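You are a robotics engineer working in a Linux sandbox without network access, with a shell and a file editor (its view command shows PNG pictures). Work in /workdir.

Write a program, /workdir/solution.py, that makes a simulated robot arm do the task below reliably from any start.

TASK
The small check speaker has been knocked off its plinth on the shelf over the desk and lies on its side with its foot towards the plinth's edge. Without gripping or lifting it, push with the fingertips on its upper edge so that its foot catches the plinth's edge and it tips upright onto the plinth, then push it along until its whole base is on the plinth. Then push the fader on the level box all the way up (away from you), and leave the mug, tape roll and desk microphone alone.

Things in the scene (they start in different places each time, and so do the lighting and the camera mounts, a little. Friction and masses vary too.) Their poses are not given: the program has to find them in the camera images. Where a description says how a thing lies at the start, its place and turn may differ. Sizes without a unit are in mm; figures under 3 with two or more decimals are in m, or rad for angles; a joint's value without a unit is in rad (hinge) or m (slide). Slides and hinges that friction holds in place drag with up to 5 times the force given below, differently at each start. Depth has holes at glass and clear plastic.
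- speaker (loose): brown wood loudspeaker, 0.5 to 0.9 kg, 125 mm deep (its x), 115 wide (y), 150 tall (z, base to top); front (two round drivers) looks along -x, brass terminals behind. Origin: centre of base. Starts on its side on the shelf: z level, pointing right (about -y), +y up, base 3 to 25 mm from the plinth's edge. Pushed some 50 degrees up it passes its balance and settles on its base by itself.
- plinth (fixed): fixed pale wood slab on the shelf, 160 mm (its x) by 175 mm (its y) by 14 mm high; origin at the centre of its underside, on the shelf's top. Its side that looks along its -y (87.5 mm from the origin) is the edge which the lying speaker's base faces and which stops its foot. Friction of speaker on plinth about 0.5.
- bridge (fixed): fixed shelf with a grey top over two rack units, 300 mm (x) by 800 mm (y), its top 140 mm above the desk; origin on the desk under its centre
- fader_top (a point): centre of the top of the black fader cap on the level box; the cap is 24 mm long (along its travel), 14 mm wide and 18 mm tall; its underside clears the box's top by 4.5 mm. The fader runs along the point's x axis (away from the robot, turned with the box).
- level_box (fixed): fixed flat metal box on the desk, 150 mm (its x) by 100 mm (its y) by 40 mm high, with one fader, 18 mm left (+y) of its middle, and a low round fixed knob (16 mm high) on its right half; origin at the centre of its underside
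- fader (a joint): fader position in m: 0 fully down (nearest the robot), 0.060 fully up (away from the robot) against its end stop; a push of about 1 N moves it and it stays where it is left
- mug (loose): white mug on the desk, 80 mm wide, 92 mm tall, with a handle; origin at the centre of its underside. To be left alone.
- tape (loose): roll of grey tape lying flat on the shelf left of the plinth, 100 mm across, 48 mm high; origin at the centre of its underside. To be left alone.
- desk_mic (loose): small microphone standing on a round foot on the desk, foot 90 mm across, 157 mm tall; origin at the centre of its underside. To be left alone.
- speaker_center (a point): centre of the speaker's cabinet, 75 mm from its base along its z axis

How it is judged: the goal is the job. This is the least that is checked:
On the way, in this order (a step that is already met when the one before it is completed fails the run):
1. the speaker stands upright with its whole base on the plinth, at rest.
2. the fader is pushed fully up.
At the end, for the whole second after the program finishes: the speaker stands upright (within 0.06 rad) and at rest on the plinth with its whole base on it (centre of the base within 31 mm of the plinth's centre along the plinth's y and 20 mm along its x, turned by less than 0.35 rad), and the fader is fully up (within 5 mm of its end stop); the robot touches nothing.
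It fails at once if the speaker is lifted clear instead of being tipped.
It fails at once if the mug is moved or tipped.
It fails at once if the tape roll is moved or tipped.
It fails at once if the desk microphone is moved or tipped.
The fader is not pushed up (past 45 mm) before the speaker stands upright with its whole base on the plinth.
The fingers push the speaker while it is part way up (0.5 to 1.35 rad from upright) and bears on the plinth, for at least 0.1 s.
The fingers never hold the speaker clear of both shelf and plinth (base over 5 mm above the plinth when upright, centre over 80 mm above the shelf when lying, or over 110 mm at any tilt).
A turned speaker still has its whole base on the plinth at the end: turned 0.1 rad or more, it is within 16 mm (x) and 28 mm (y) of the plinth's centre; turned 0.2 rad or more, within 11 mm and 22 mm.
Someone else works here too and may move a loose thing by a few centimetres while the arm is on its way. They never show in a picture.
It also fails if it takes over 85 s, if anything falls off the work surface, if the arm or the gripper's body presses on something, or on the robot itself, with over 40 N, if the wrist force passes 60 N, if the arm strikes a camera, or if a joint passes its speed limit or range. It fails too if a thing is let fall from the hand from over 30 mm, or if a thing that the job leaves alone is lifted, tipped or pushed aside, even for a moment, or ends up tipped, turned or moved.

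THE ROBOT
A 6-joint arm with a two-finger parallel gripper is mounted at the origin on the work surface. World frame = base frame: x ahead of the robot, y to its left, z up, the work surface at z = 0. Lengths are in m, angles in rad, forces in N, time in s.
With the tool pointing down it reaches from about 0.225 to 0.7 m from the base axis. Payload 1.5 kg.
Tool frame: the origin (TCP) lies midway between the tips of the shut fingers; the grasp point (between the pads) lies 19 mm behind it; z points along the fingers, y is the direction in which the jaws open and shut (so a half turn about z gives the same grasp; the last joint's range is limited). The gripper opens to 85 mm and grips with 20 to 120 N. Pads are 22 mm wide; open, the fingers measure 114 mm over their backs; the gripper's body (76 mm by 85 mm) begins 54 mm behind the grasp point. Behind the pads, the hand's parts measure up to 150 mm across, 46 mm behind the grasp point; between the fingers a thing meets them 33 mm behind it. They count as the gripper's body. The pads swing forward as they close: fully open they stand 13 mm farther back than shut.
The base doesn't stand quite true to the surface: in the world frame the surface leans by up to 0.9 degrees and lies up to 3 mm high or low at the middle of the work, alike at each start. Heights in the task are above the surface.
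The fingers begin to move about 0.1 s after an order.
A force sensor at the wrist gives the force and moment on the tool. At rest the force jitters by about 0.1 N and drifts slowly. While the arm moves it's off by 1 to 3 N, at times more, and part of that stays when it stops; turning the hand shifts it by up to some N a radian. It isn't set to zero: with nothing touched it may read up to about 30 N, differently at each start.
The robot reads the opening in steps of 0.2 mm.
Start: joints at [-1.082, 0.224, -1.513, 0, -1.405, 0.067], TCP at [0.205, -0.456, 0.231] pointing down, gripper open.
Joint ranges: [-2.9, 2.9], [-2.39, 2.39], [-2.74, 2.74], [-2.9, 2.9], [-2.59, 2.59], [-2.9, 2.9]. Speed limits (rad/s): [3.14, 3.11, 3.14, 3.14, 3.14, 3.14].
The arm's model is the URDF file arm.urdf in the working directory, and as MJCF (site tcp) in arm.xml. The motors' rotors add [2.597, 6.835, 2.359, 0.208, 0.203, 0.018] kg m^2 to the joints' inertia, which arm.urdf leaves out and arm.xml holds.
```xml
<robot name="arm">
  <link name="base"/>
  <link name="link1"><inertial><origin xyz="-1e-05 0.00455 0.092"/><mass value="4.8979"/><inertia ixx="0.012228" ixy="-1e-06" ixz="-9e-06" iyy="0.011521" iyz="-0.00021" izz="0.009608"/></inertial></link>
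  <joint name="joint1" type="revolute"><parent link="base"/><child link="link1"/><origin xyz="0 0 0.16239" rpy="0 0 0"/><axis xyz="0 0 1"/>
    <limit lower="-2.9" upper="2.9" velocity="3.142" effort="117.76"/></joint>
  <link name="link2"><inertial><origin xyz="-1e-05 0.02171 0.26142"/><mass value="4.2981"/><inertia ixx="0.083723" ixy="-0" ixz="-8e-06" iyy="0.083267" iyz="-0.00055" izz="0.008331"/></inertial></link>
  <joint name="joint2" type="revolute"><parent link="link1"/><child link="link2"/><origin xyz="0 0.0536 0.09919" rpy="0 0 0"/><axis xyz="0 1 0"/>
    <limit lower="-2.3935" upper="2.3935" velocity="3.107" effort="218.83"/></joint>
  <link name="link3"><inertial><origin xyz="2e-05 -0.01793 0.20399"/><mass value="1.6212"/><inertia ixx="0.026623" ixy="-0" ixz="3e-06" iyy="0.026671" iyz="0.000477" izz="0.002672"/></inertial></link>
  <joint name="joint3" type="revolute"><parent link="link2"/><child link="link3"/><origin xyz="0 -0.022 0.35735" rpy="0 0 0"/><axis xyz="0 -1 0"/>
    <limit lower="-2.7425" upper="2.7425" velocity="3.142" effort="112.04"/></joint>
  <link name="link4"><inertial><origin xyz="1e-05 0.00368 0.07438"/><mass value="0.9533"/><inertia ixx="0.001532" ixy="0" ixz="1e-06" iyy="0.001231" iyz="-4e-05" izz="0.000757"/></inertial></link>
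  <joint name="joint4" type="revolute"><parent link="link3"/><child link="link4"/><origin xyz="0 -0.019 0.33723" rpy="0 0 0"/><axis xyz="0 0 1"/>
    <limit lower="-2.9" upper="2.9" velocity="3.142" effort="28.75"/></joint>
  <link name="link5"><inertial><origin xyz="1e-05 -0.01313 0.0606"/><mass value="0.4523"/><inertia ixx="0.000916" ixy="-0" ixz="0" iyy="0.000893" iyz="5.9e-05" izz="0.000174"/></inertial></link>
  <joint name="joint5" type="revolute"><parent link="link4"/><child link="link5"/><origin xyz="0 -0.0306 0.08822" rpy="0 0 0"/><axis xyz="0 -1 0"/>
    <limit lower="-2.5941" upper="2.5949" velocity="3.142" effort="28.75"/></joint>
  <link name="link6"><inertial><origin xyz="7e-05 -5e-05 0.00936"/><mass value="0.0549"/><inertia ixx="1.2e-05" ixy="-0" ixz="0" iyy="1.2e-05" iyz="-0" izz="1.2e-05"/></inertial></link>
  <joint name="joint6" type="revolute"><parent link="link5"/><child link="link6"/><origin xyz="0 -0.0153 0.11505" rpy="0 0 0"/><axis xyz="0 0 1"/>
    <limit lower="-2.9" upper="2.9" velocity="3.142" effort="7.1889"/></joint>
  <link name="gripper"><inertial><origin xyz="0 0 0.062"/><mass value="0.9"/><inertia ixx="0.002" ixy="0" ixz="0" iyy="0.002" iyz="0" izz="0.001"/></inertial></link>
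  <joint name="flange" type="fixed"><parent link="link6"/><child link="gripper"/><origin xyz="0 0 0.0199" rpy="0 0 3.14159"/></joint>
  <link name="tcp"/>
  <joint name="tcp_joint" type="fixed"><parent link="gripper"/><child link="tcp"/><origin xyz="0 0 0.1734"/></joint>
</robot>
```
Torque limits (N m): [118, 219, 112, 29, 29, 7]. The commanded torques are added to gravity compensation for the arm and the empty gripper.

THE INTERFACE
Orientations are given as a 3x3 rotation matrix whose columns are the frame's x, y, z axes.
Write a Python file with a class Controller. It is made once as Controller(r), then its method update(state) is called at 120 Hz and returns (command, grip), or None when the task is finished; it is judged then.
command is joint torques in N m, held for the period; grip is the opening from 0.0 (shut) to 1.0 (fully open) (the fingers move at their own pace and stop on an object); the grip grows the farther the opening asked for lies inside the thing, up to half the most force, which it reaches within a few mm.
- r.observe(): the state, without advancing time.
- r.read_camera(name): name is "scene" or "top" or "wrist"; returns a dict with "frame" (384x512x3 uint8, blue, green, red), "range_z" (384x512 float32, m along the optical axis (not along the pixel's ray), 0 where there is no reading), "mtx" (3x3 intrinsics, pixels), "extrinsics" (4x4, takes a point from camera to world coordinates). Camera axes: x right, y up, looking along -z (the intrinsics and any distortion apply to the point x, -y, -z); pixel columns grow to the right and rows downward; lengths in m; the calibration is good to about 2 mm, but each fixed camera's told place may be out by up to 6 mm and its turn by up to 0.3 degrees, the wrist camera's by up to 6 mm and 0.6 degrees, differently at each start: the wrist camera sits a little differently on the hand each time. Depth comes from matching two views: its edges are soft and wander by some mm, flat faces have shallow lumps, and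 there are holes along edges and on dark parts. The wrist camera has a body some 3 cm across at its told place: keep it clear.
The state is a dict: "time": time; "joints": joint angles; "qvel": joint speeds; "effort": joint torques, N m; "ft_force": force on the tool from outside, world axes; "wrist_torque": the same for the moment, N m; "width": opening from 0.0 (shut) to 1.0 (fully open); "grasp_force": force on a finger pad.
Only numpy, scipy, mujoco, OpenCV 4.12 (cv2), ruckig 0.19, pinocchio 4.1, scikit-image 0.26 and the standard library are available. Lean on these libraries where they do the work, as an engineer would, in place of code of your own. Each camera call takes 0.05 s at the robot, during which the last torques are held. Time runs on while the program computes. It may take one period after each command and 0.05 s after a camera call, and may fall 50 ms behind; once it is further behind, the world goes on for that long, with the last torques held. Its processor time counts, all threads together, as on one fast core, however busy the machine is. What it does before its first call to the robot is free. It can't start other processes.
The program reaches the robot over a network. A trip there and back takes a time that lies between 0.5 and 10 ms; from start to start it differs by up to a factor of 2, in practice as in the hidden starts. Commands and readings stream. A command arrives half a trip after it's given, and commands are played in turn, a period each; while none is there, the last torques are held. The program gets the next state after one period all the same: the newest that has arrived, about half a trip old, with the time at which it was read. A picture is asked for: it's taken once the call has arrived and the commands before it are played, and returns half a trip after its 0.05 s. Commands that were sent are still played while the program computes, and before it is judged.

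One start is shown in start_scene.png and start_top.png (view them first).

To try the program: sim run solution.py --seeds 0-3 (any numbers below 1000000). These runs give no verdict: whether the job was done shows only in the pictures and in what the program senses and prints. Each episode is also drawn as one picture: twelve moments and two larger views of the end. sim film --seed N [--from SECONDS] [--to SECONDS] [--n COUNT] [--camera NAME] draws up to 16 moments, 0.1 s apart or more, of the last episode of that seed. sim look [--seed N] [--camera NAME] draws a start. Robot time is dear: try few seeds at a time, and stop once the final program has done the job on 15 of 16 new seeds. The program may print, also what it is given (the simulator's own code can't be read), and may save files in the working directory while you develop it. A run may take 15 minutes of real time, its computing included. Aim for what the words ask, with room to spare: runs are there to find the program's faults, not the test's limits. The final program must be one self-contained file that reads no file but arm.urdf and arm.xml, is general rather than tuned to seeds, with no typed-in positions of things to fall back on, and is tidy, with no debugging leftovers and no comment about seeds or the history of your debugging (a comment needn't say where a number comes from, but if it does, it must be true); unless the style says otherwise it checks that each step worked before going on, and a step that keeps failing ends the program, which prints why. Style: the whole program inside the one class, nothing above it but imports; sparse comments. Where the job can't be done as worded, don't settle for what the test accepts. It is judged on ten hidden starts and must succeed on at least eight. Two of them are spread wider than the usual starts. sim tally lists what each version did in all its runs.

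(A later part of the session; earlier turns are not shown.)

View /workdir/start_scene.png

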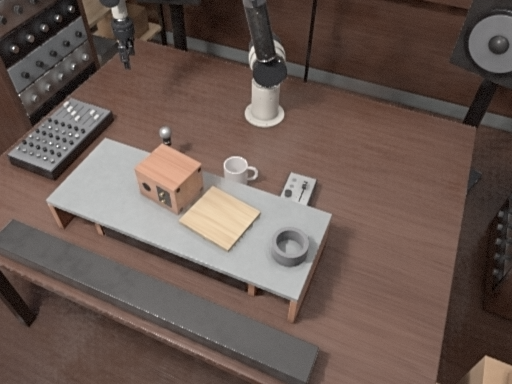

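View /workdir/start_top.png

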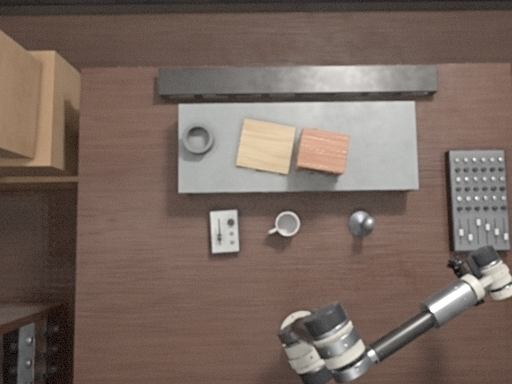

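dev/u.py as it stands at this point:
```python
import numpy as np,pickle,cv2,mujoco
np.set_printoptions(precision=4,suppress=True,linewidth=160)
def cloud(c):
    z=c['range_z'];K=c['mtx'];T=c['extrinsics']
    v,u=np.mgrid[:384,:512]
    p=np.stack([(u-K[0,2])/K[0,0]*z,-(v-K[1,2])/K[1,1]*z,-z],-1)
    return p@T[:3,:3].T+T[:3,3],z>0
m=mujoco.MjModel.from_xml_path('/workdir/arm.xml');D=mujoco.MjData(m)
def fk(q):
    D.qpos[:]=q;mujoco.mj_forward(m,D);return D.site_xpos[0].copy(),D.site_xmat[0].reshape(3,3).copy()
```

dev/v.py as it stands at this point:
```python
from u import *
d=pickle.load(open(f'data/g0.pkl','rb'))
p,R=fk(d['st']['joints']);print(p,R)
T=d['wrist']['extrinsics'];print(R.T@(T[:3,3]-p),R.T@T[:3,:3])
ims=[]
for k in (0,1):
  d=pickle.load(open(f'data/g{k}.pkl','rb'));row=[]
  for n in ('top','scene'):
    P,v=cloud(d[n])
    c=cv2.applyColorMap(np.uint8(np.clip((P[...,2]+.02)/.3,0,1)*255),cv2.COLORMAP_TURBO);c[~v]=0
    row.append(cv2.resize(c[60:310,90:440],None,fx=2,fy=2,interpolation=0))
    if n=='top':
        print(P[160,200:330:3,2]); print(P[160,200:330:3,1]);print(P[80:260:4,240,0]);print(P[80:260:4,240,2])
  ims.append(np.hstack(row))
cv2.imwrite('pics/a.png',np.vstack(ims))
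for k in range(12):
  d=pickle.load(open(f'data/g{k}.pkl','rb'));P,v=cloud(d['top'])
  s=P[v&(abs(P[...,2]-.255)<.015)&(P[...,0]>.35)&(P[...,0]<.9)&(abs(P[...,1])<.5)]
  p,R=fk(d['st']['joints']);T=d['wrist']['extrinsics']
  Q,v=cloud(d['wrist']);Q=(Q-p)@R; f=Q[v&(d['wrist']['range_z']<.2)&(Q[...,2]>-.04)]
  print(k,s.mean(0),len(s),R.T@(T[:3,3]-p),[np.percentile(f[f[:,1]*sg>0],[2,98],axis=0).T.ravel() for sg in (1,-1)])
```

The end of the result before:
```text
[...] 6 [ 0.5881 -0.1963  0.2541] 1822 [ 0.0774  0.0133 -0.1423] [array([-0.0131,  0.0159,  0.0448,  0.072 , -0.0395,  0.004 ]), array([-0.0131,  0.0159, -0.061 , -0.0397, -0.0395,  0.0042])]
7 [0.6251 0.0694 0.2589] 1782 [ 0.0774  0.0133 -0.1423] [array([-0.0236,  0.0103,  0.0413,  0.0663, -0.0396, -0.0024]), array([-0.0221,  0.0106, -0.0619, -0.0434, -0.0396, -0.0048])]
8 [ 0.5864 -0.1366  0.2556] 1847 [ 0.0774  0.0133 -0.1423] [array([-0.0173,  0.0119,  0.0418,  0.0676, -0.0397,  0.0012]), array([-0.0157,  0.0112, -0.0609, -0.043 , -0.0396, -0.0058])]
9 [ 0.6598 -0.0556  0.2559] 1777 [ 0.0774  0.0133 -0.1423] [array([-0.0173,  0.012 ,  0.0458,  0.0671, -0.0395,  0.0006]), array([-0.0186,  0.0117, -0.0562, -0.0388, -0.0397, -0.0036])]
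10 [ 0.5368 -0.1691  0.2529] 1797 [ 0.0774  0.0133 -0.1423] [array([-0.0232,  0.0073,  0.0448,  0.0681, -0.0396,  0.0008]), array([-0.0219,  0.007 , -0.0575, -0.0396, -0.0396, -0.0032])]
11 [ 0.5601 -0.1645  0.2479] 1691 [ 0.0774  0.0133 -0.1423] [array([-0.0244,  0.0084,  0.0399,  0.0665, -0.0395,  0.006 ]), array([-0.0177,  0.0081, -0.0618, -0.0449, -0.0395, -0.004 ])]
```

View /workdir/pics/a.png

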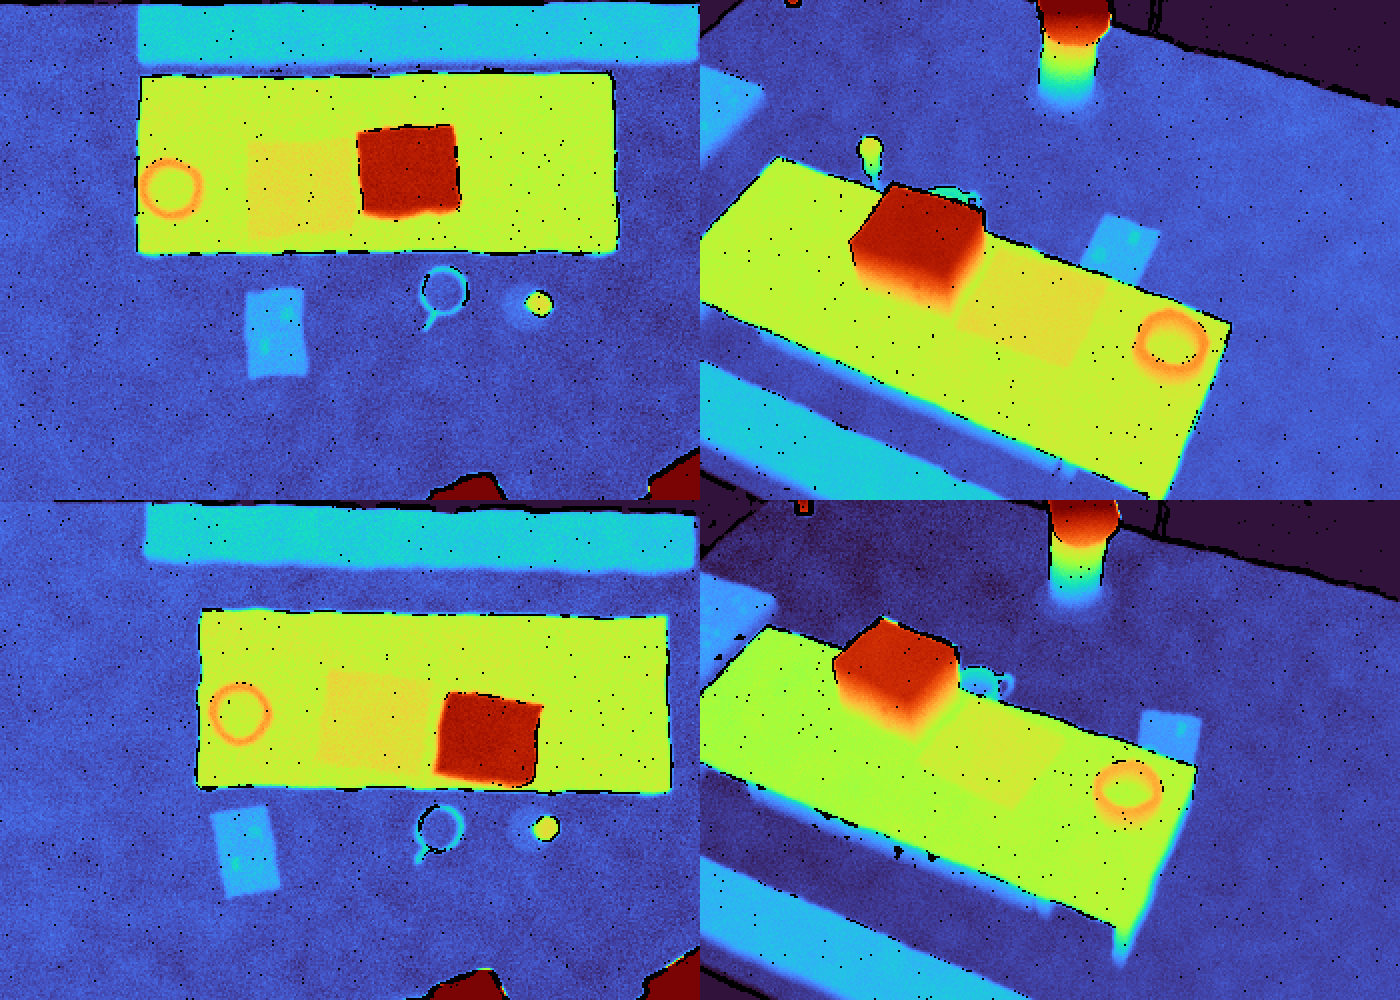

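```bash
cd /workdir; cat > dev/v.py <<'E'
from u import *
rows=[]
for k in (0,3,6):
  d=pickle.load(open(f'data/g{k}.pkl','rb'))
  p,R=fk(d['st']['joints']);c=d['wrist'];T=c['extrinsics'];K=c['mtx']
  Q,v=cloud(c);Q=(Q-p)@R
  im=cv2.resize(c['frame'],None,fx=3,fy=3,interpolation=cv2.INTER_CUBIC)
  im=np.uint8((im/255)**.6*255)
  for sy in (-1,1):
    for sx in (-1,1):
      w=T[:3,:3].T@(p+R@[sx*.011,sy*.0425,-.013]-T[:3,3]);u=K[0,2]+K[0,0]*w[0]/-w[2];vv=K[1,2]-K[1,1]*w[1]/-w[2]
      cv2.circle(im,(int(u*3+1),int(vv*3+1)),3,(0,0,255),-1)
  cc=cv2.applyColorMap(np.uint8(np.clip((Q[...,0]+.02)/.04,0,1)*255),cv2.COLORMAP_TURBO);cc[~v]=0
  cc=cv2.resize(cc,None,fx=3,fy=3,interpolation=0)
  rows.append(np.hstack([im[750:,150:500],im[750:,950:1300],cc[750:,150:500],cc[750:,950:1300]]))
cv2.imwrite('pics/a.png',np.vstack(rows))
E
python3 dev/v.py
```

View /workdir/pics/a.png

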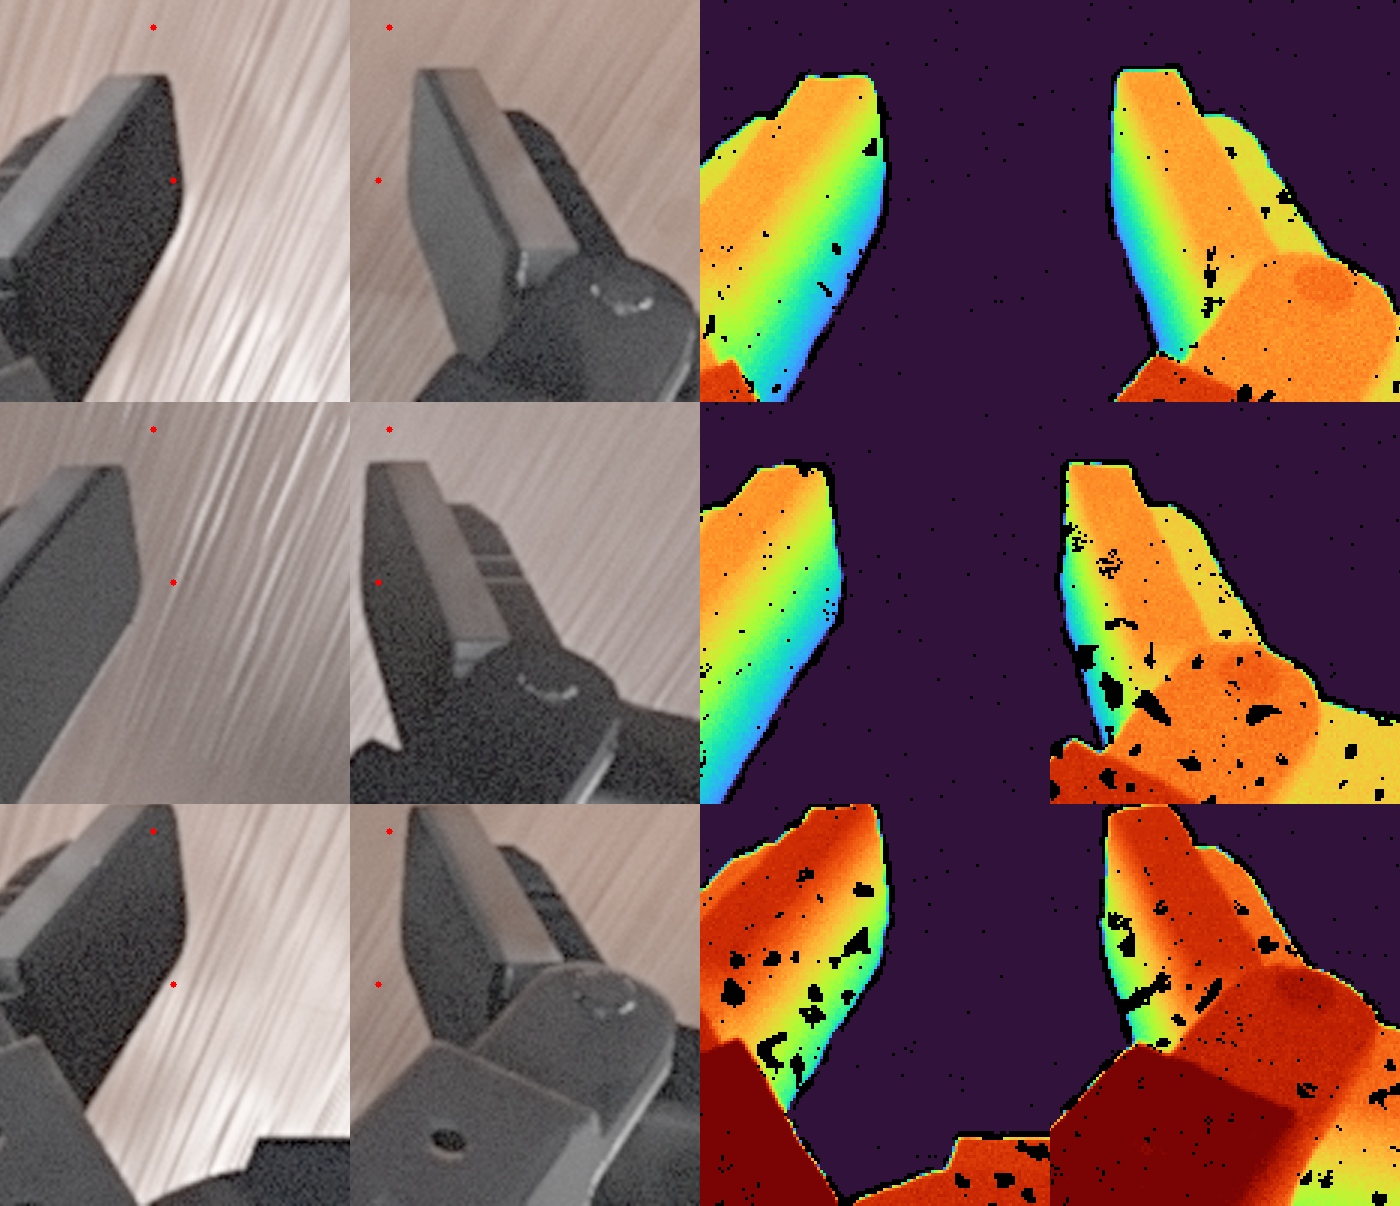

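```bash
cd /workdir; cat > dev/v.py <<'E'
from u import *
for k in range(12):
  d=pickle.load(open(f'data/g{k}.pkl','rb'))
  p,R=fk(d['st']['joints']);c=d['wrist'];T=c['extrinsics'];K=c['mtx']
  Q,v=cloud(c);Q=(Q-p)@R
  near=v&(c['range_z']<.19)
  core=cv2.erode(np.uint8(near),np.ones((5,5)))>0
  out=[]
  for sg in (1,-1):
    side=Q[...,1]*sg>0.02
    f=Q[core&side&(Q[...,2]>-.05)]
    zt=np.percentile(f[:,2],99);f=f[f[:,2]>zt-.025]
    x=np.percentile(f[:,0],85); x=np.median(f[f[:,0]>x-.001,0])
    y=np.median(f[(f[:,0]<x-.005),1])
    solid=cv2.morphologyEx(np.uint8(near&side),cv2.MORPH_OPEN,np.ones((3,3)))
    row=np.argmax(solid.sum(1)>=8)-.5
    ray=R.T@T[:3,:3]@[0,-(row-K[1,2])/K[1,1],-1];o=R.T@(T[:3,3]-p)
    z=(o+ray*(x-o[0])/ray[0])[2]
    out+=[x,y,z,zt]
  out=np.array(out)*1000
  e=np.array([(out[0]+out[4])/2-11,(out[1]+out[5])/2,(out[2]+out[6])/2+13])
  P,v=cloud(c);P=P-R@e/1000
  s=P[150:250,200:300][v[150:250,200:300]]
  print(k,out.round(1),(out[1]-out[5]).round(1),e.round(1),np.median(s[:,2])*1000)
E
python3 dev/v.py
```

```text
0 [  8.4  45.8 -18.5 -19.6   7.9 -39.6 -19.1 -19.2] 85.4 [-2.9  3.1 -5.8] -4.911350680578219
1 [  6.8  44.4 -16.3 -17.5   6.9 -40.9 -15.9 -15.9] 85.3 [-4.2  1.8 -3.1] -4.947500574254504
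2 [ 11.6  44.1 -19.4 -20.9  11.5 -41.5 -19.1 -18.9] 85.6 [ 0.6  1.3 -6.2] -5.594592137187677
3 [  9.2  39.6 -17.9 -20.4   8.9 -45.6 -18.  -17.6] 85.2 [-1.9 -3.  -5. ] -4.255216332733174
4 [ 12.8  43.8 -12.2 -14.2  12.  -41.5 -13.  -12.6] 85.3 [1.4 1.2 0.4] -4.593888326626675
5 [ 11.4  45.6 -21.9 -22.   11.1 -39.8 -21.2 -21.1] 85.4 [ 0.3  2.9 -8.5] -4.845524055727234
6 [ 15.4  45.3 -14.2 -15.5  15.5 -40.2 -15.1 -13.4] 85.5 [ 4.4  2.5 -1.7] -5.3686524841517835
7 [  9.8  41.6 -18.8 -20.   10.1 -43.9 -18.  -17.1] 85.5 [-1.1 -1.2 -5.4] -5.78159509697317
8 [ 11.3  42.  -18.  -19.6  10.7 -43.5 -19.1 -17.2] 85.6 [ 0.  -0.8 -5.6] -6.258112551927902
9 [ 11.5  46.1 -18.4 -19.3  11.2 -39.3 -18.5 -18.2] 85.4 [ 0.4  3.4 -5.4] -5.060116188087725
10 [  6.8  45.1 -15.7 -17.4   6.5 -40.1 -14.4 -14.6] 85.1 [-4.3  2.5 -2.1] -4.325167094656218
11 [  7.9  40.1 -13.8 -15.5   7.6 -45.4 -14.1 -13.8] 85.5 [-3.3 -2.7 -1. ] -5.809948031598939
```

```bash
cd /workdir; cat > dev/exp1.py <<'E'
import numpy as np, mujoco, cv2, pickle
from scipy.spatial.transform import Rotation as Rot
class Controller:
    DT=1/120
    def __init__(s,r):
        s.r=r; s.m=mujoco.MjModel.from_xml_path('arm.xml'); s.m.opt.gravity[:]=0; s.d=mujoco.MjData(s.m)
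        s.state=r.observe(); s.q=s.state['joints'].copy(); s.qp=s.q.copy(); s.v=np.zeros(6); s.I=np.zeros(6); s.grip=1.
        s.job=s.run(); s.log=[]; s.pics={}
    def fk(s,q):
        s.d.qpos[:]=q; mujoco.mj_kinematics(s.m,s.d); return s.d.site_xpos[0].copy(),s.d.site_xmat[0].reshape(3,3).copy()
    def ik(s,p,R,q,n=30):
        q=q.copy();J=np.zeros((6,6))
        for _ in range(n):
            a,B=s.fk(q); e=np.r_[p-a,Rot.from_matrix(R@B.T).as_rotvec()]
            if abs(e).max()<1e-7: break
            mujoco.mj_comPos(s.m,s.d); mujoco.mj_jacSite(s.m,s.d,J[:3],J[3:],0)
            dq=J.T@np.linalg.solve(J@J.T+1e-6*np.eye(6),e); q+=dq*min(1,.3/abs(dq).max())
        return q
    def update(s,st):
        s.state=st
        try: next(s.job)
        except StopIteration:
            pickle.dump((s.log,s.pics),open('/workdir/data/exp1.pkl','wb')); return None
        v=(s.q-s.qp)/s.DT; a=(v-s.v)/s.DT; s.qp=s.q.copy(); s.v=v
        s.d.qpos[:]=st['joints']; s.d.qvel[:]=v; mujoco.mj_forward(s.m,s.d)
        M=np.zeros((6,6)); mujoco.mj_fullM(s.m,M,s.d.qM) if hasattr(s.d,'qM') else mujoco.mj_fullM(s.m,s.d,M)
        e=s.q-1.5*s.DT*v-st['joints']; w=20
        s.I+=M@(w*w*e)*3*s.DT
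        tau=M@(a+w*w*e+1.6*w*(v-st['qvel']))+s.d.qfrc_bias+s.I
        s.log.append(np.r_[st['time'],s.q,st['joints'],st['qvel'],tau,st['ft_force'],v,a])
        return tau,s.grip
    def move(s,p,R,T,stop=None):
        a,A=s.fk(s.q); w=Rot.from_matrix(R@A.T).as_rotvec(); n=int(T/s.DT)
        for i in range(1,n+1):
            t=i/n;u=t**3*(10-15*t+6*t*t)
            s.q=s.ik(a+(p-a)*u,Rot.from_rotvec(w*u).as_matrix()@A,s.q); yield
            if stop and stop(): return
    def wait(s,T):
        for _ in range(int(T/s.DT)): yield
    def snap(s,n):
        yield from s.wait(.4); s.pics[n]=(s.r.read_camera('wrist'),s.state); yield
    def run(s):
        def tool(t): return Rot.from_euler('y',-t).as_matrix()@np.diag([1.,-1,-1])
        yield from s.snap('open'); s.grip=0; yield from s.wait(1); yield from s.snap('shut')
        s.grip=1
        p,R=s.fk(s.q)
        yield from s.move(p+[.05,.05,.15],R,1)
        yield from s.move(np.array([.55,.14,.40]),tool(.45),2.5)
        yield from s.snap('look'); s.grip=0
        yield from s.move(np.array([.59,.2,.175]),tool(0),2)
        yield from s.snap('near'); f0=s.state['ft_force']
        yield from s.move(np.array([.59,.2,.135]),tool(0),4,lambda:s.state['ft_force'][2]-f0[2]>5)
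        print('touch',s.fk(s.state['joints'])[0],s.state['ft_force']-f0)
        yield from s.move(np.array([.55,.2,.3]),tool(0),1.5); s.grip=1
        yield from s.move(np.array([.33,.25,.17]),tool(.3),2)
        yield from s.snap('box')
E
python3 -c "import mujoco;print(mujoco.__version__, mujoco.mj_fullM.__doc__)"; sim run dev/exp1.py --seeds 0
cat > dev/v.py <<'E'
from u import *
log,pics=pickle.load(open('data/exp1.pkl','rb'));L=np.array(log)
r=[]
for n in ('shut','look','box'):
    c,st=pics[n];P,v=cloud(c);lo={'shut':0,'look':.12,'box':-.01}[n]
    cc=cv2.applyColorMap(np.uint8(np.clip((P[...,2]-lo)/(.15 if n!='box' else .08),0,1)*255),cv2.COLORMAP_TURBO);cc[~v]=0
    r.append(np.vstack([c['frame'],cc]))
cv2.imwrite('pics/a.png',np.hstack(r))
for l in L[::30]: print(round(l[0],2),((l[1:7]-l[7:13])*1e3).round(1),l[28:34].round(2),l[19:25].round(2),(l[25:28]-L[0,25:28]).round(1))
E
python3 dev/v.py
```

View /workdir/pics/a.png

```text
3.10.0 mj_fullM(m: mujoco._structs.MjModel, d: mujoco._structs.MjData, dst: typing.Annotated[numpy.typing.NDArray[numpy.float64], "[m, n]", "flags.writeable", "flags.c_contiguous"]) -> None

Convert sparse inertia matrix into full (i.e. dense) matrix.

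seed 0: stopped at 0.00 s: the program stopped with an error, or used up its computing time (0.0 s)
  peaks (forces smoothed over 0.04 s; joint_speed as a share of its limit): {'wrist_N': 0.0, 'joint_speed': 0.0}
  printed:
    Traceback (most recent call last):
      File "/workdir/dev/exp1.py", line 26, in update
        M=np.zeros((6,6)); mujoco.mj_fullM(s.m,M,s.d.qM) if hasattr(s.d,'qM') else mujoco.mj_fullM(s.m,s.d,M)
                           ~~~~~~~~~~~~~~~^^^^^^^^^^^^^^
    TypeError: mj_fullM(): incompatible function arguments. The following argument types are supported:
        1. (m: mujoco._structs.MjModel, d: mujoco._structs.MjData, dst: typing.Annotated[numpy.typing.NDArray[numpy.float64], "[m, n]", "flags.writeable", "flags.c_contiguous"]) -> None
    
    Invoked with: <mujoco._structs.MjModel object at 0x7f1987abfd30>, array([[0., 0., 0., 0., 0., 0.],
           [0., 0., 0., 0., 0., 0.],
           [0., 0., 0., 0., 0., 0.],
           [0., 0., 0., 0., 0., 0.],
           [0., 0., 0., 0., 0., 0.],
           [0., 0., 0., 0., 0., 0.]]), array([ 3.39377256e+00,  8.20343946e+00, -8.87310023e-02,  2.94168021e+00,
           -5.34829764e-01,  8.54404906e-03,  2.50924448e-01, -2.71740787e-02,
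            2.83954850e-02,  1.03362376e-01,  2.43326115e-01, -1.60552970e-03,
            5.52091458e-02,  1.84957187e-02,  7.03599678e-03,  1.85120004e-02,
           -3.08932806e-07,  1.67927703e-04, -5.98541088e-07, -2.66838368e-07,
           -1.01007830e-03])
1 run
Traceback (most recent call last):
  File "/workdir/dev/v.py", line 2, in <module>
    log,pics=pickle.load(open('data/exp1.pkl','rb'));L=np.array(log)
                         ~~~~^^^^^^^^^^^^^^^^^^^^^^
FileNotFoundError: [Errno 2] No such file or directory: 'data/exp1.pkl'
```

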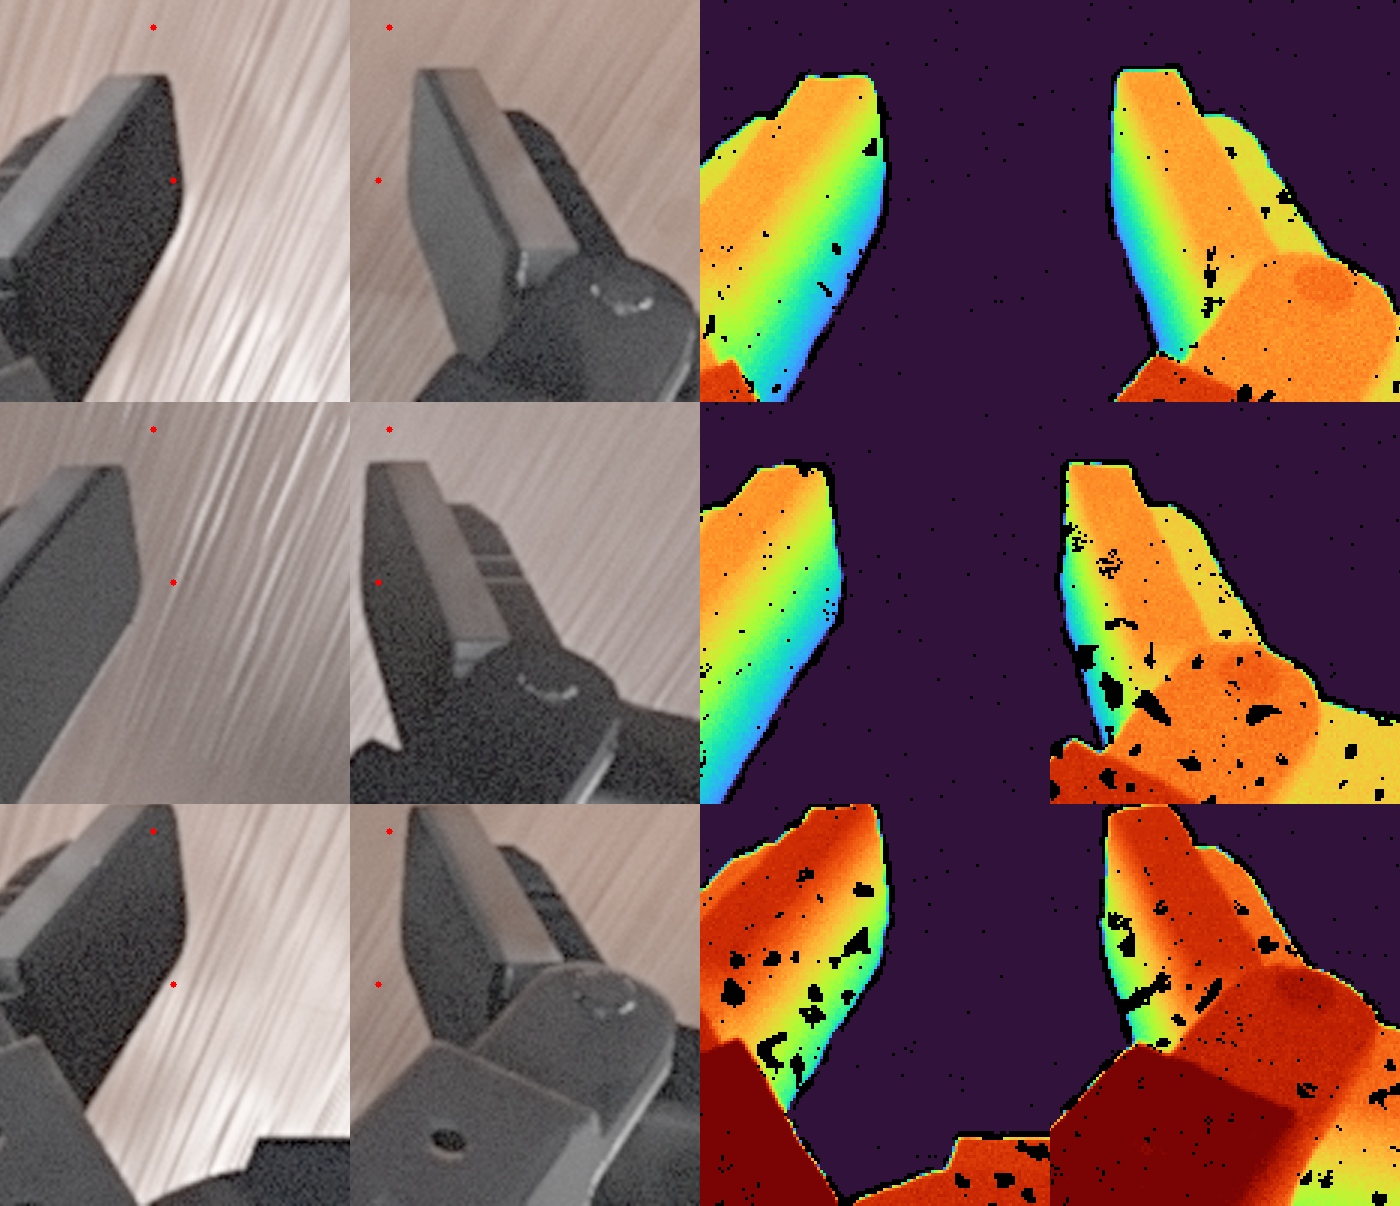

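```bash
cd /workdir; sed -i "s/mujoco.mj_fullM(s.m,M,s.d.qM) if hasattr(s.d,'qM') else //" dev/exp1.py; sim run dev/exp1.py --seeds 0 && python3 dev/v.py
```

View /workdir/pics/a.png

```text
seed 0: ran (15.57 s)
  peaks (forces smoothed over 0.04 s; joint_speed as a share of its limit): {'wrist_N': 4.76, 'joint_speed': 0.39}
  printed:
    touch [0.58963025 0.19999775 0.15563982] [-1.27398851  0.44046501  7.77712431]
seed 0 drawn, picture: /workdir/pics/film_14_0.png
1 run
0.0 [0. 0. 0. 0. 0. 0.] [0. 0. 0. 0. 0. 0.] [-0.03  0.04  0.06  0.    0.01  0.  ] [0. 0. 0.]
0.25 [ 0. -0.  0.  0. -0. -0.] [0. 0. 0. 0. 0. 0.] [-0.01 -0.12  0.06 -0.   -0.   -0.  ] [-0.1 -0.2  0. ]
0.55 [-0.  0. -0.  0.  0. -0.] [0. 0. 0. 0. 0. 0.] [0.   0.11 0.04 0.   0.   0.  ] [-0.  -0.2 -0.1]
0.8 [-0. -0. -0. -0.  0. -0.] [0. 0. 0. 0. 0. 0.] [-0.03 -0.08  0.   -0.    0.   -0.  ] [-0.1  0.1  0.3]
1.05 [-0.  0.  0. -0.  0. -0.] [0. 0. 0. 0. 0. 0.] [ 0.02 -0.06  0.03 -0.   -0.   -0.  ] [-0.1 -0.2 -0.1]
1.3 [-0.  0.  0. -0.  0. -0.] [0. 0. 0. 0. 0. 0.] [-0.01 -0.1  -0.05  0.01 -0.01 -0.  ] [ 0.2 -0.1 -0. ]
1.55 [-0. -0.  0.  0. -0. -0.] [0. 0. 0. 0. 0. 0.] [-0.06 -0.08  0.05 -0.   -0.   -0.  ] [ 0.2 -0.1 -0.1]
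1.8 [-0.  0.  0.  0. -0. -0.] [0. 0. 0. 0. 0. 0.] [-0.05 -0.05 -0.02  0.01 -0.01 -0.  ] [ 0.2 -0.  -0. ]
2.1 [  4.3  -3.7   5.9   0.  -14.8   7. ] [ 0.09 -0.09  0.14  0.   -0.23  0.09] [  9.96 -22.25  12.77   0.14  -2.49   0.12] [-0.6 -0.4 -0.8]
2.35 [  5.6  -3.8   9.    0.1 -20.3  49.5] [ 0.25 -0.14  0.48  0.   -0.62  0.25] [  8.04 -12.31  11.83   0.12  -2.38   0.54] [-0.3 -0.1 -0.6]
2.6 [  4.   -0.5   8.7   0.1 -12.3  32.1] [ 0.2  -0.    0.49  0.   -0.49  0.2 ] [ 4.74 -8.68  5.28  0.11 -1.78  0.51] [-0.4 -0.4  0.4]
2.85 [ 0.4  2.3  1.7  0.2 -0.3  4.7] [ 0.02  0.    0.04  0.   -0.04  0.02] [ 4.49 -1.99  3.79  0.15 -1.46  0.44] [-0.  -0.2  0.5]
3.1 [-0.  -1.8 -5.9  0.9  4.7 -3.5] [ 0.06 -0.07 -0.08  0.01  0.03 -0.  ] [  8.15 -20.66  -6.16   0.46  -1.32   0.42] [ 0.2  0.2 -0.4]
3.35 [  3.1  -6.  -13.    7.   24.7  -3.7] [ 0.28 -0.3  -0.31  0.04  0.13  0.01] [ 10.82 -23.94 -10.46   1.59   2.1    0.41] [-0.7 -1.4  0.2]
3.6 [  8.1  -7.8 -10.1   5.4  21.    4.5] [ 0.61 -0.48 -0.47  0.04  0.21  0.07] [ 13.17 -22.72  -9.33   1.48   1.89   0.5 ] [-1.8 -0.3 -1.3]
3.85 [13.7 -6.9 -7.2  0.6 10.5  7.5] [ 0.99 -0.45 -0.41 -0.03  0.28  0.23] [ 14.66 -14.15  -7.27   1.2    1.96   0.51] [-0.8 -0.6 -0.1]
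4.1 [ 17.8  -2.1  -2.8 -22.4   7.   10.6] [ 1.21 -0.16 -0.17 -0.17  0.35  0.35] [12.29 -3.81 -5.33 -1.97  2.03  0.54] [-2.1 -0.9 -0.7]
4.35 [ 15.4   9.6   5.8 -16.9   4.3   5.5] [ 1.06  0.19  0.1  -0.25  0.37  0.24] [ 7.4  27.87  6.6  -1.64  1.99  0.5 ] [-3.3 -1.3 -1.2]
4.6 [ 8.6 10.4 13.2 -6.4  1.2 -5. ] [ 0.68  0.35  0.26 -0.2   0.29  0.03] [ 4.83 18.36  9.02 -1.54  1.8   0.43] [-3.3 -0.4 -1.5]
4.85 [  3.    6.2   7.2  -1.7   0.4 -14.4] [ 0.35  0.29  0.25 -0.11  0.16 -0.06] [ 4.19 12.4   7.17 -1.48  1.67  0.32] [-4.1 -2.1 -2.2]
5.1 [ -0.1   2.1   2.7   0.4  -0.5 -28.1] [ 0.12  0.13  0.11 -0.04  0.06 -0.04] [ 4.21  9.18  6.23 -1.44  1.61  0.11] [-5.2 -1.5 -2.5]
5.35 [ -1.3  -0.5  -0.    1.   -0.9 -32.6] [ 0.01  0.01  0.01 -0.    0.   -0.  ] [ 5.31 10.73  6.68 -1.4   1.66 -0.08] [-4.5 -1.6 -1.6]
5.6 [ -1.3  -0.7  -0.4   1.   -0.9 -32.7] [0. 0. 0. 0. 0. 0.] [ 4.83 11.28  7.04 -1.36  1.63 -0.26] [-4.8 -2.3 -2.1]
5.9 [ -1.3  -0.7  -0.4   1.   -0.9 -32.6] [-0.  0.  0.  0. -0. -0.] [ 3.57 10.49  6.75 -1.31  1.55 -0.44] [-4.7 -1.9 -1.9]
6.15 [ -1.7   1.4   0.9   5.   -2.2 -20.7] [-0.    0.09  0.02  0.04 -0.01 -0.  ] [ 1.56 18.49  7.44 -0.49  1.24 -0.45] [-4.8 -2.  -1.4]
6.4 [-3.4  3.7  1.4 21.5 -8.5 -4.9] [-0.01  0.26  0.06  0.1  -0.04 -0.01] [-2.89 21.83  7.68  1.82  0.08 -0.44] [-5.2 -2.5 -1.8]
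6.65 [ -4.4   6.2   2.8  14.2 -21.4  -1.4] [-0.02  0.43  0.15  0.15 -0.07 -0.02] [-6.28 23.37  8.4   1.56 -2.08 -0.44] [-4.2 -2.5 -1.5]
6.9 [ -1.7   7.6   3.9   6.5 -12.3  -1.1] [-0.02  0.53  0.25  0.17 -0.11 -0.04] [-5.93 21.57  8.83  1.51 -1.81 -0.44] [-5.8 -2.4  0.6]
7.15 [-0.6  7.   4.3  3.2 -5.5 -0.9] [-0.01  0.49  0.29  0.14 -0.13 -0.04] [-5.82 16.86  8.37  1.44 -1.8  -0.44] [-4.9 -1.6  0.2]
7.4 [-0.3  4.2  3.1  1.3 -2.4 -0.1] [-0.01  0.32  0.22  0.08 -0.1  -0.02] [-5.77 10.86  7.07  1.37 -1.75 -0.44] [-5.4 -1.9  0.2]
7.65 [-0.1  0.6  0.6  0.  -0.2  0.6] [-0.    0.1   0.07  0.02 -0.03 -0.01] [-5.72  8.2   6.41  1.34 -1.67 -0.43] [-5.5 -2.3 -0.3]
7.9 [-0.  -1.2 -0.9 -0.4  0.7  0.7] [0. 0. 0. 0. 0. 0.] [-5.9  12.56  7.05  1.37 -1.66 -0.43] [-5.4 -2.  -0.1]
8.15 [-0.  -1.2 -0.9 -0.4  0.7  0.7] [0. 0. 0. 0. 0. 0.] [-5.92  9.83  6.56  1.33 -1.62 -0.42] [-5.3 -1.9  0.1]
8.45 [-0.  -1.2 -0.9 -0.4  0.8  0.7] [-0.  0. -0.  0.  0. -0.] [-5.85  6.8   5.99  1.29 -1.58 -0.42] [-5.2 -1.9  0.3]
8.7 [-0.  -1.1 -1.3 -0.4  1.3  0.7] [-0.  0. -0.  0.  0. -0.] [-5.84  4.91  4.54  1.26 -1.46 -0.42] [-5.1 -2.  -0. ]
8.95 [-0.  -0.6 -2.8 -0.4  3.3  0.7] [-0.    0.   -0.01  0.    0.01 -0.  ] [-5.94  5.56  0.81  1.26 -1.15 -0.41] [-5.4 -1.9  0.1]
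9.2 [-0.   0.3 -5.6 -0.4  7.   0.7] [-0.    0.   -0.01  0.    0.02 -0.  ] [-5.93 10.54 -6.48  1.29 -0.52 -0.41] [-5.3 -2.1 -0. ]
9.45 [-0.   1.3 -4.3 -0.4 12.6  0.7] [-0.    0.01 -0.02  0.    0.03 -0.  ] [-6.   13.21 -7.15  1.27  0.75 -0.4 ] [-5.4 -2.1  0.1]
9.7 [-0.   0.4 -2.  -0.4 17.1  0.7] [-0.    0.01 -0.02  0.    0.03 -0.  ] [-5.95 13.11 -7.2   1.24  1.82 -0.4 ] [-5.4 -2.3  0. ]
9.95 [-0.   0.2 -0.9 -0.4  6.9  0.7] [-0.    0.01 -0.03  0.    0.04 -0.  ] [-5.99 13.23 -7.18  1.2   1.7  -0.4 ] [-5.5 -2.1  0.1]
10.2 [-0.   0.2 -0.6 -0.4  2.6  0.7] [-0.    0.01 -0.03  0.    0.04 -0.  ] [-5.97 13.1  -7.15  1.17  1.69 -0.39] [-5.5 -2.1 -0.2]
10.45 [ 0.2 -1.6  0.  -0.4 -0.7  0.9] [ 0.   -0.03  0.01 -0.   -0.04  0.  ] [-4.95 -3.48 -5.18  1.09  1.24 -0.38] [-6.  -1.9  4.8]
10.7 [  2.9  -6.8   5.9  -0.4 -27.8   3.6] [ 0.02 -0.15  0.04 -0.   -0.19  0.02] [  2.31 -19.66   7.3    1.16  -2.35  -0.35] [-4.2 -2.2  0.3]
10.95 [  4.9  -4.4   7.4  -0.5 -22.2   9.9] [ 0.03 -0.2   0.12 -0.   -0.32  0.03] [  6.25 -15.88   8.41   1.26  -2.04  -0.26] [-4.5 -2.7 -0.3]
11.2 [  2.1  -2.7   4.6  -0.4 -10.9  17.7] [ 0.03 -0.15  0.18 -0.   -0.33  0.03] [  5.82 -12.21   7.65   1.23  -1.89  -0.13] [-6.2 -1.5 -0.5]
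11.45 [ 0.9 -0.9  2.7 -0.4 -4.3 23.8] [ 0.02 -0.07  0.13 -0.   -0.2   0.02] [  5.68 -10.91   6.18   1.21  -1.68   0.02] [-5.6 -2.6 -0.5]
11.7 [ 0.2  0.2  0.5 -0.4  0.4 26. ] [ 0.   -0.01  0.02  0.   -0.03  0.  ] [  5.67 -11.44   6.12   1.17  -1.58   0.17] [-5.6 -2.5  0. ]
11.95 [ 0.2 -0.7 -6.  -0.9  4.9 27.2] [ 0.02 -0.06 -0.11 -0.01  0.06  0.02] [  6.87 -19.07 -10.7    1.15  -0.9    0.34] [-4.5 -2.5 -0.6]
12.2 [  1.6  -5.1 -15.4  -7.6  33.7  32.4] [ 0.12 -0.33 -0.56 -0.05  0.33  0.12] [  8.19 -25.52 -13.76   0.01   2.38   0.5 ] [-5.1 -2.8  1. ]
12.45 [  4.   -8.3 -16.4 -19.8  22.5  18.7] [ 0.25 -0.54 -0.92 -0.11  0.56  0.27] [  8.9  -24.74 -12.98  -1.62   2.23   0.53] [-6.2 -2.1  0.7]
12.7 [  5.7  -8.7 -15.5 -10.8  14.4  16.1] [ 0.39 -0.59 -1.   -0.2   0.61  0.47] [  9.18 -20.41 -10.72  -1.59   2.16   0.59] [-5.4 -3.2 -0.4]
12.95 [  7.   -6.7 -11.9  -7.2   8.4  17.5] [ 0.49 -0.49 -0.85 -0.28  0.5   0.63] [  8.52 -15.11  -8.12  -1.68   2.     0.63] [-5.4 -2.8 -0.3]
13.2 [ 6.3 -3.4 -7.  -5.3  3.  13.8] [ 0.44 -0.31 -0.56 -0.28  0.3   0.61] [  6.26 -10.78  -5.96  -1.62   1.81   0.62] [-5.6 -2.1 -0.8]
13.45 [ 3.1 -0.5 -2.1 -2.1 -0.6  0.9] [ 0.24 -0.12 -0.25 -0.16  0.12  0.34] [ 4.15 -9.32 -4.93 -1.47  1.69  0.52] [-5.6 -1.5 -0.6]
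13.7 [ -0.5   1.    1.1   1.1  -2.  -11.9] [ 0.03 -0.01 -0.03 -0.02  0.01  0.04] [  4.53 -10.48  -5.79  -1.37   1.65   0.43] [-5.  -2.1 -1.5]
13.95 [ -1.2   1.1   1.5   1.6  -1.9 -13.3] [0. 0. 0. 0. 0. 0.] [  5.34 -10.32  -6.41  -1.34   1.58   0.38] [-5.  -1.9 -1.3]
14.2 [ -1.2   1.1   1.5   1.6  -1.9 -13.3] [0. 0. 0. 0. 0. 0.] [ 4.24 -7.95 -5.19 -1.26  1.46  0.3 ] [-4.7 -1.9 -1.4]
```

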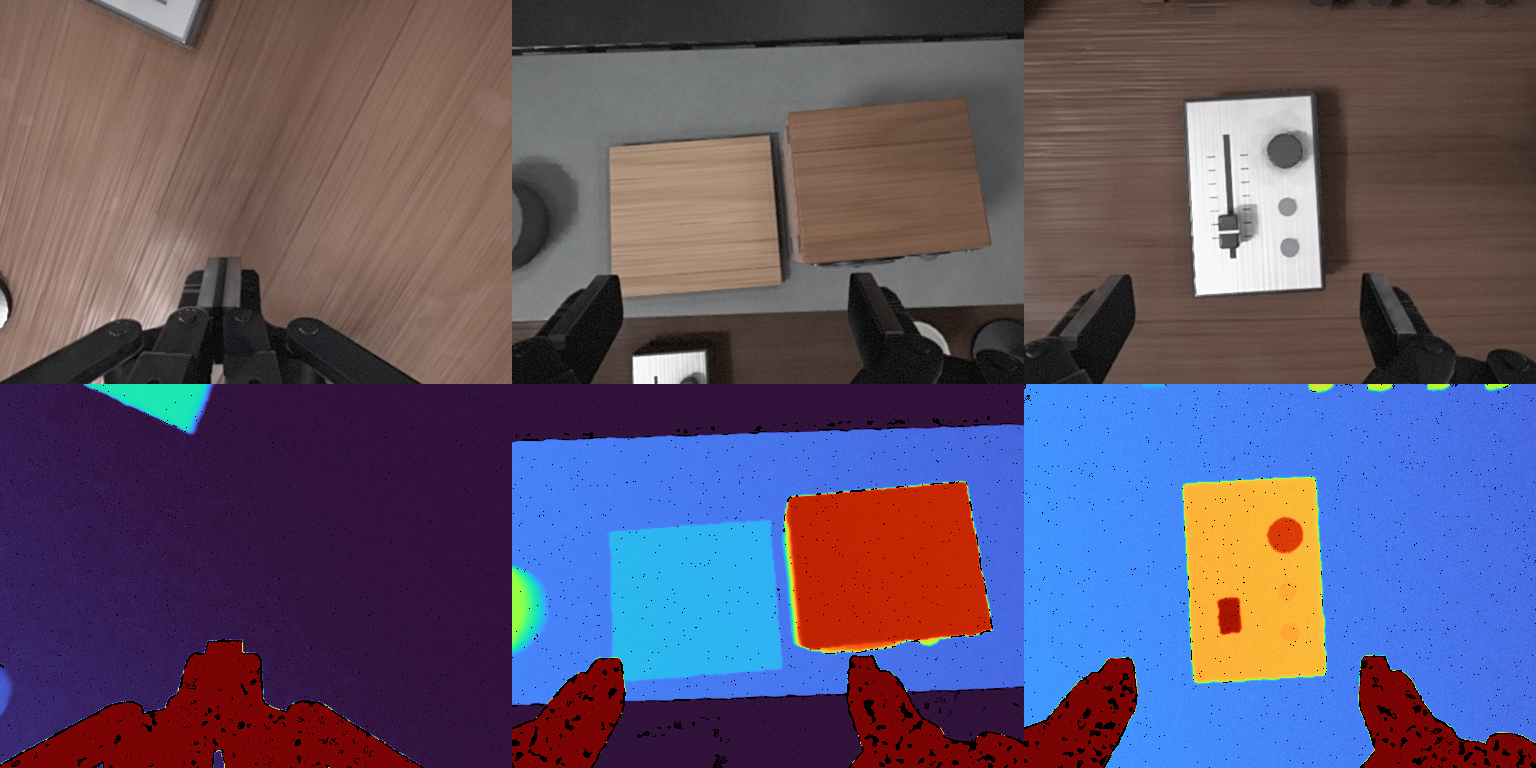

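```bash
cd /workdir; cat > dev/v.py <<'E'
from u import *
log,pics=pickle.load(open('data/exp1.pkl','rb'));L=np.array(log)
e=np.array([-2.9,3.1,-5.8])/1000
for n in ('look','near'):
    c,st=pics[n];P,v=cloud(c);p,R=fk(st['joints']);P=P-R@e
    s=P[v&(np.hypot(P[...,0]-.61,P[...,1]-.2)<.03)&(P[...,2]<.168)];print(n,np.median(s[:,2]))
    s=P[v&(abs(P[...,2]-.142)<.007)&(P[...,0]>.5)];print(np.linalg.lstsq(np.c_[s[:,:2],np.ones(len(s))],s[:,2],rcond=None)[0])
for n in ('open','shut'):
    c,st=pics[n];Q,v=cloud(c);p,R=fk(st['joints']);Q=(Q-p)@R-e;T=c['extrinsics'];K=c['mtx']
    near=v&(c['range_z']<.19)
    solid=cv2.morphologyEx(np.uint8(near),cv2.MORPH_OPEN,np.ones((3,3)))
    row=np.argmax(solid.sum(1)>=8)-.5
    ray=R.T@T[:3,:3]@[0,-(row-K[1,2])/K[1,1],-1];o=R.T@(T[:3,3]-p)-e
    print(n,(o+ray*(.011-o[0])/ray[0]),st['width'])
    core=cv2.erode(np.uint8(near),np.ones((3,3)))>0;f=Q[core]
    for z in np.arange(0,-.08,-.006):
        g=f[abs(f[:,2]-z+.003)<.003]
        if len(g)>5: print(round(z,3),np.percentile(g[:,0],98).round(4),np.percentile(g[:,1],[1,99]))
for l in L[(L[:,0]>10.1)&(L[:,0]<10.4)][::3]: print(l[0].round(3),fk(l[7:13])[0],l[25:28]-L[0,25:28])
tau=[]
for l in L:
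    D.qpos[:]=l[7:13];D.qvel[:]=l[13:19];m.opt.gravity[:]=0;mujoco.mj_forward(m,D);M=np.zeros((6,6));mujoco.mj_fullM(m,D,M);tau.append(l[19:25]-M@l[34:40]-D.qfrc_bias)
tau=np.array(tau)
for j in range(6):
    k=abs(L[:,13+j])>.03;v=L[k,13+j];A=np.c_[np.sign(v),v,np.ones(len(v))];x=np.linalg.lstsq(A,tau[k,j],rcond=None)[0];print(j,x,np.std(A@x-tau[k,j]))
E
python3 dev/v.py
```

```text
look 0.15245687966405413
[-0.0035  0.0102  0.139 ]
near 0.15170404320902608
[-0.0071  0.0061  0.1419]
open [ 0.011   0.0102 -0.0122] 1.0012295081967213
-0.006 0.0088 [-0.047   0.0439]
-0.012 0.0117 [-0.0481  0.0522]
-0.018 0.0118 [-0.0554  0.0545]
-0.024 0.0115 [-0.0551  0.0552]
-0.03 0.0119 [-0.0546  0.0551]
-0.036 0.0119 [-0.0549  0.0553]
-0.042 0.0118 [-0.0517  0.0504]
-0.048 0.0141 [-0.0543  0.0645]
-0.054 0.0141 [-0.0526  0.072 ]
-0.06 0.0144 [-0.0492  0.0707]
-0.066 0.0181 [-0.0386  0.0665]
shut [ 0.011   0.0102 -0.0004] 0.0
0.0 0.0116 [-0.0114  0.0114]
-0.006 0.0118 [-0.0126  0.0126]
-0.012 0.0117 [-0.0129  0.0117]
-0.018 0.0117 [-0.0125  0.0126]
-0.024 0.0118 [-0.0122  0.0129]
-0.03 0.0119 [-0.0115  0.0126]
-0.036 0.014 [-0.0218  0.0224]
-0.042 0.0141 [-0.0312  0.032 ]
-0.048 0.0136 [-0.0357  0.0359]
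-0.054 0.0146 [-0.0411  0.0423]
-0.06 0.0178 [-0.0441  0.0459]
-0.066 0.0182 [-0.0162  0.0167]
10.108 [0.5892 0.1998 0.1594] [-5.4976 -1.997   0.1833]
10.133 [0.5892 0.1998 0.1589] [-4.9752 -2.0158 -0.3279]
10.158 [0.5893 0.1999 0.1585] [-5.341  -1.7202 -0.0885]
10.183 [0.5894 0.1999 0.158 ] [-5.3328 -1.9623 -0.195 ]
10.208 [0.5894 0.1999 0.1575] [-5.6225 -1.993  -0.2042]
10.233 [0.5895 0.1999 0.157 ] [-5.6789 -2.0429 -0.0137]
10.258 [0.5895 0.2    0.1566] [-5.8143 -2.0753 -0.1395]
10.283 [0.5896 0.2    0.1561] [-5.286  -2.2137 -0.0802]
10.308 [0.5896 0.2    0.1556] [-6.4445 -1.9041  7.6678]
10.333 [0.5897 0.2    0.1557] [-5.9048 -1.8099  4.7043]
10.358 [0.5897 0.2    0.1557] [-5.8384 -2.1445  4.3715]
10.383 [0.5897 0.2    0.1557] [-6.1725 -1.9607  4.3548]
0 [5.8644 4.9214 0.0328] 0.16081338309548182
1 [13.0154 13.4026  0.0297] 0.8260489001571628
2 [ 7.4517  3.1836 -0.083 ] 0.5307569907120097
3 [ 1.4474  0.4652 -0.0177] 0.07348271282021128
4 [1.7198 0.7644 0.0006] 0.0933577133092101
5 [0.4299 0.3118 0.0018] 0.010967254225088648
```

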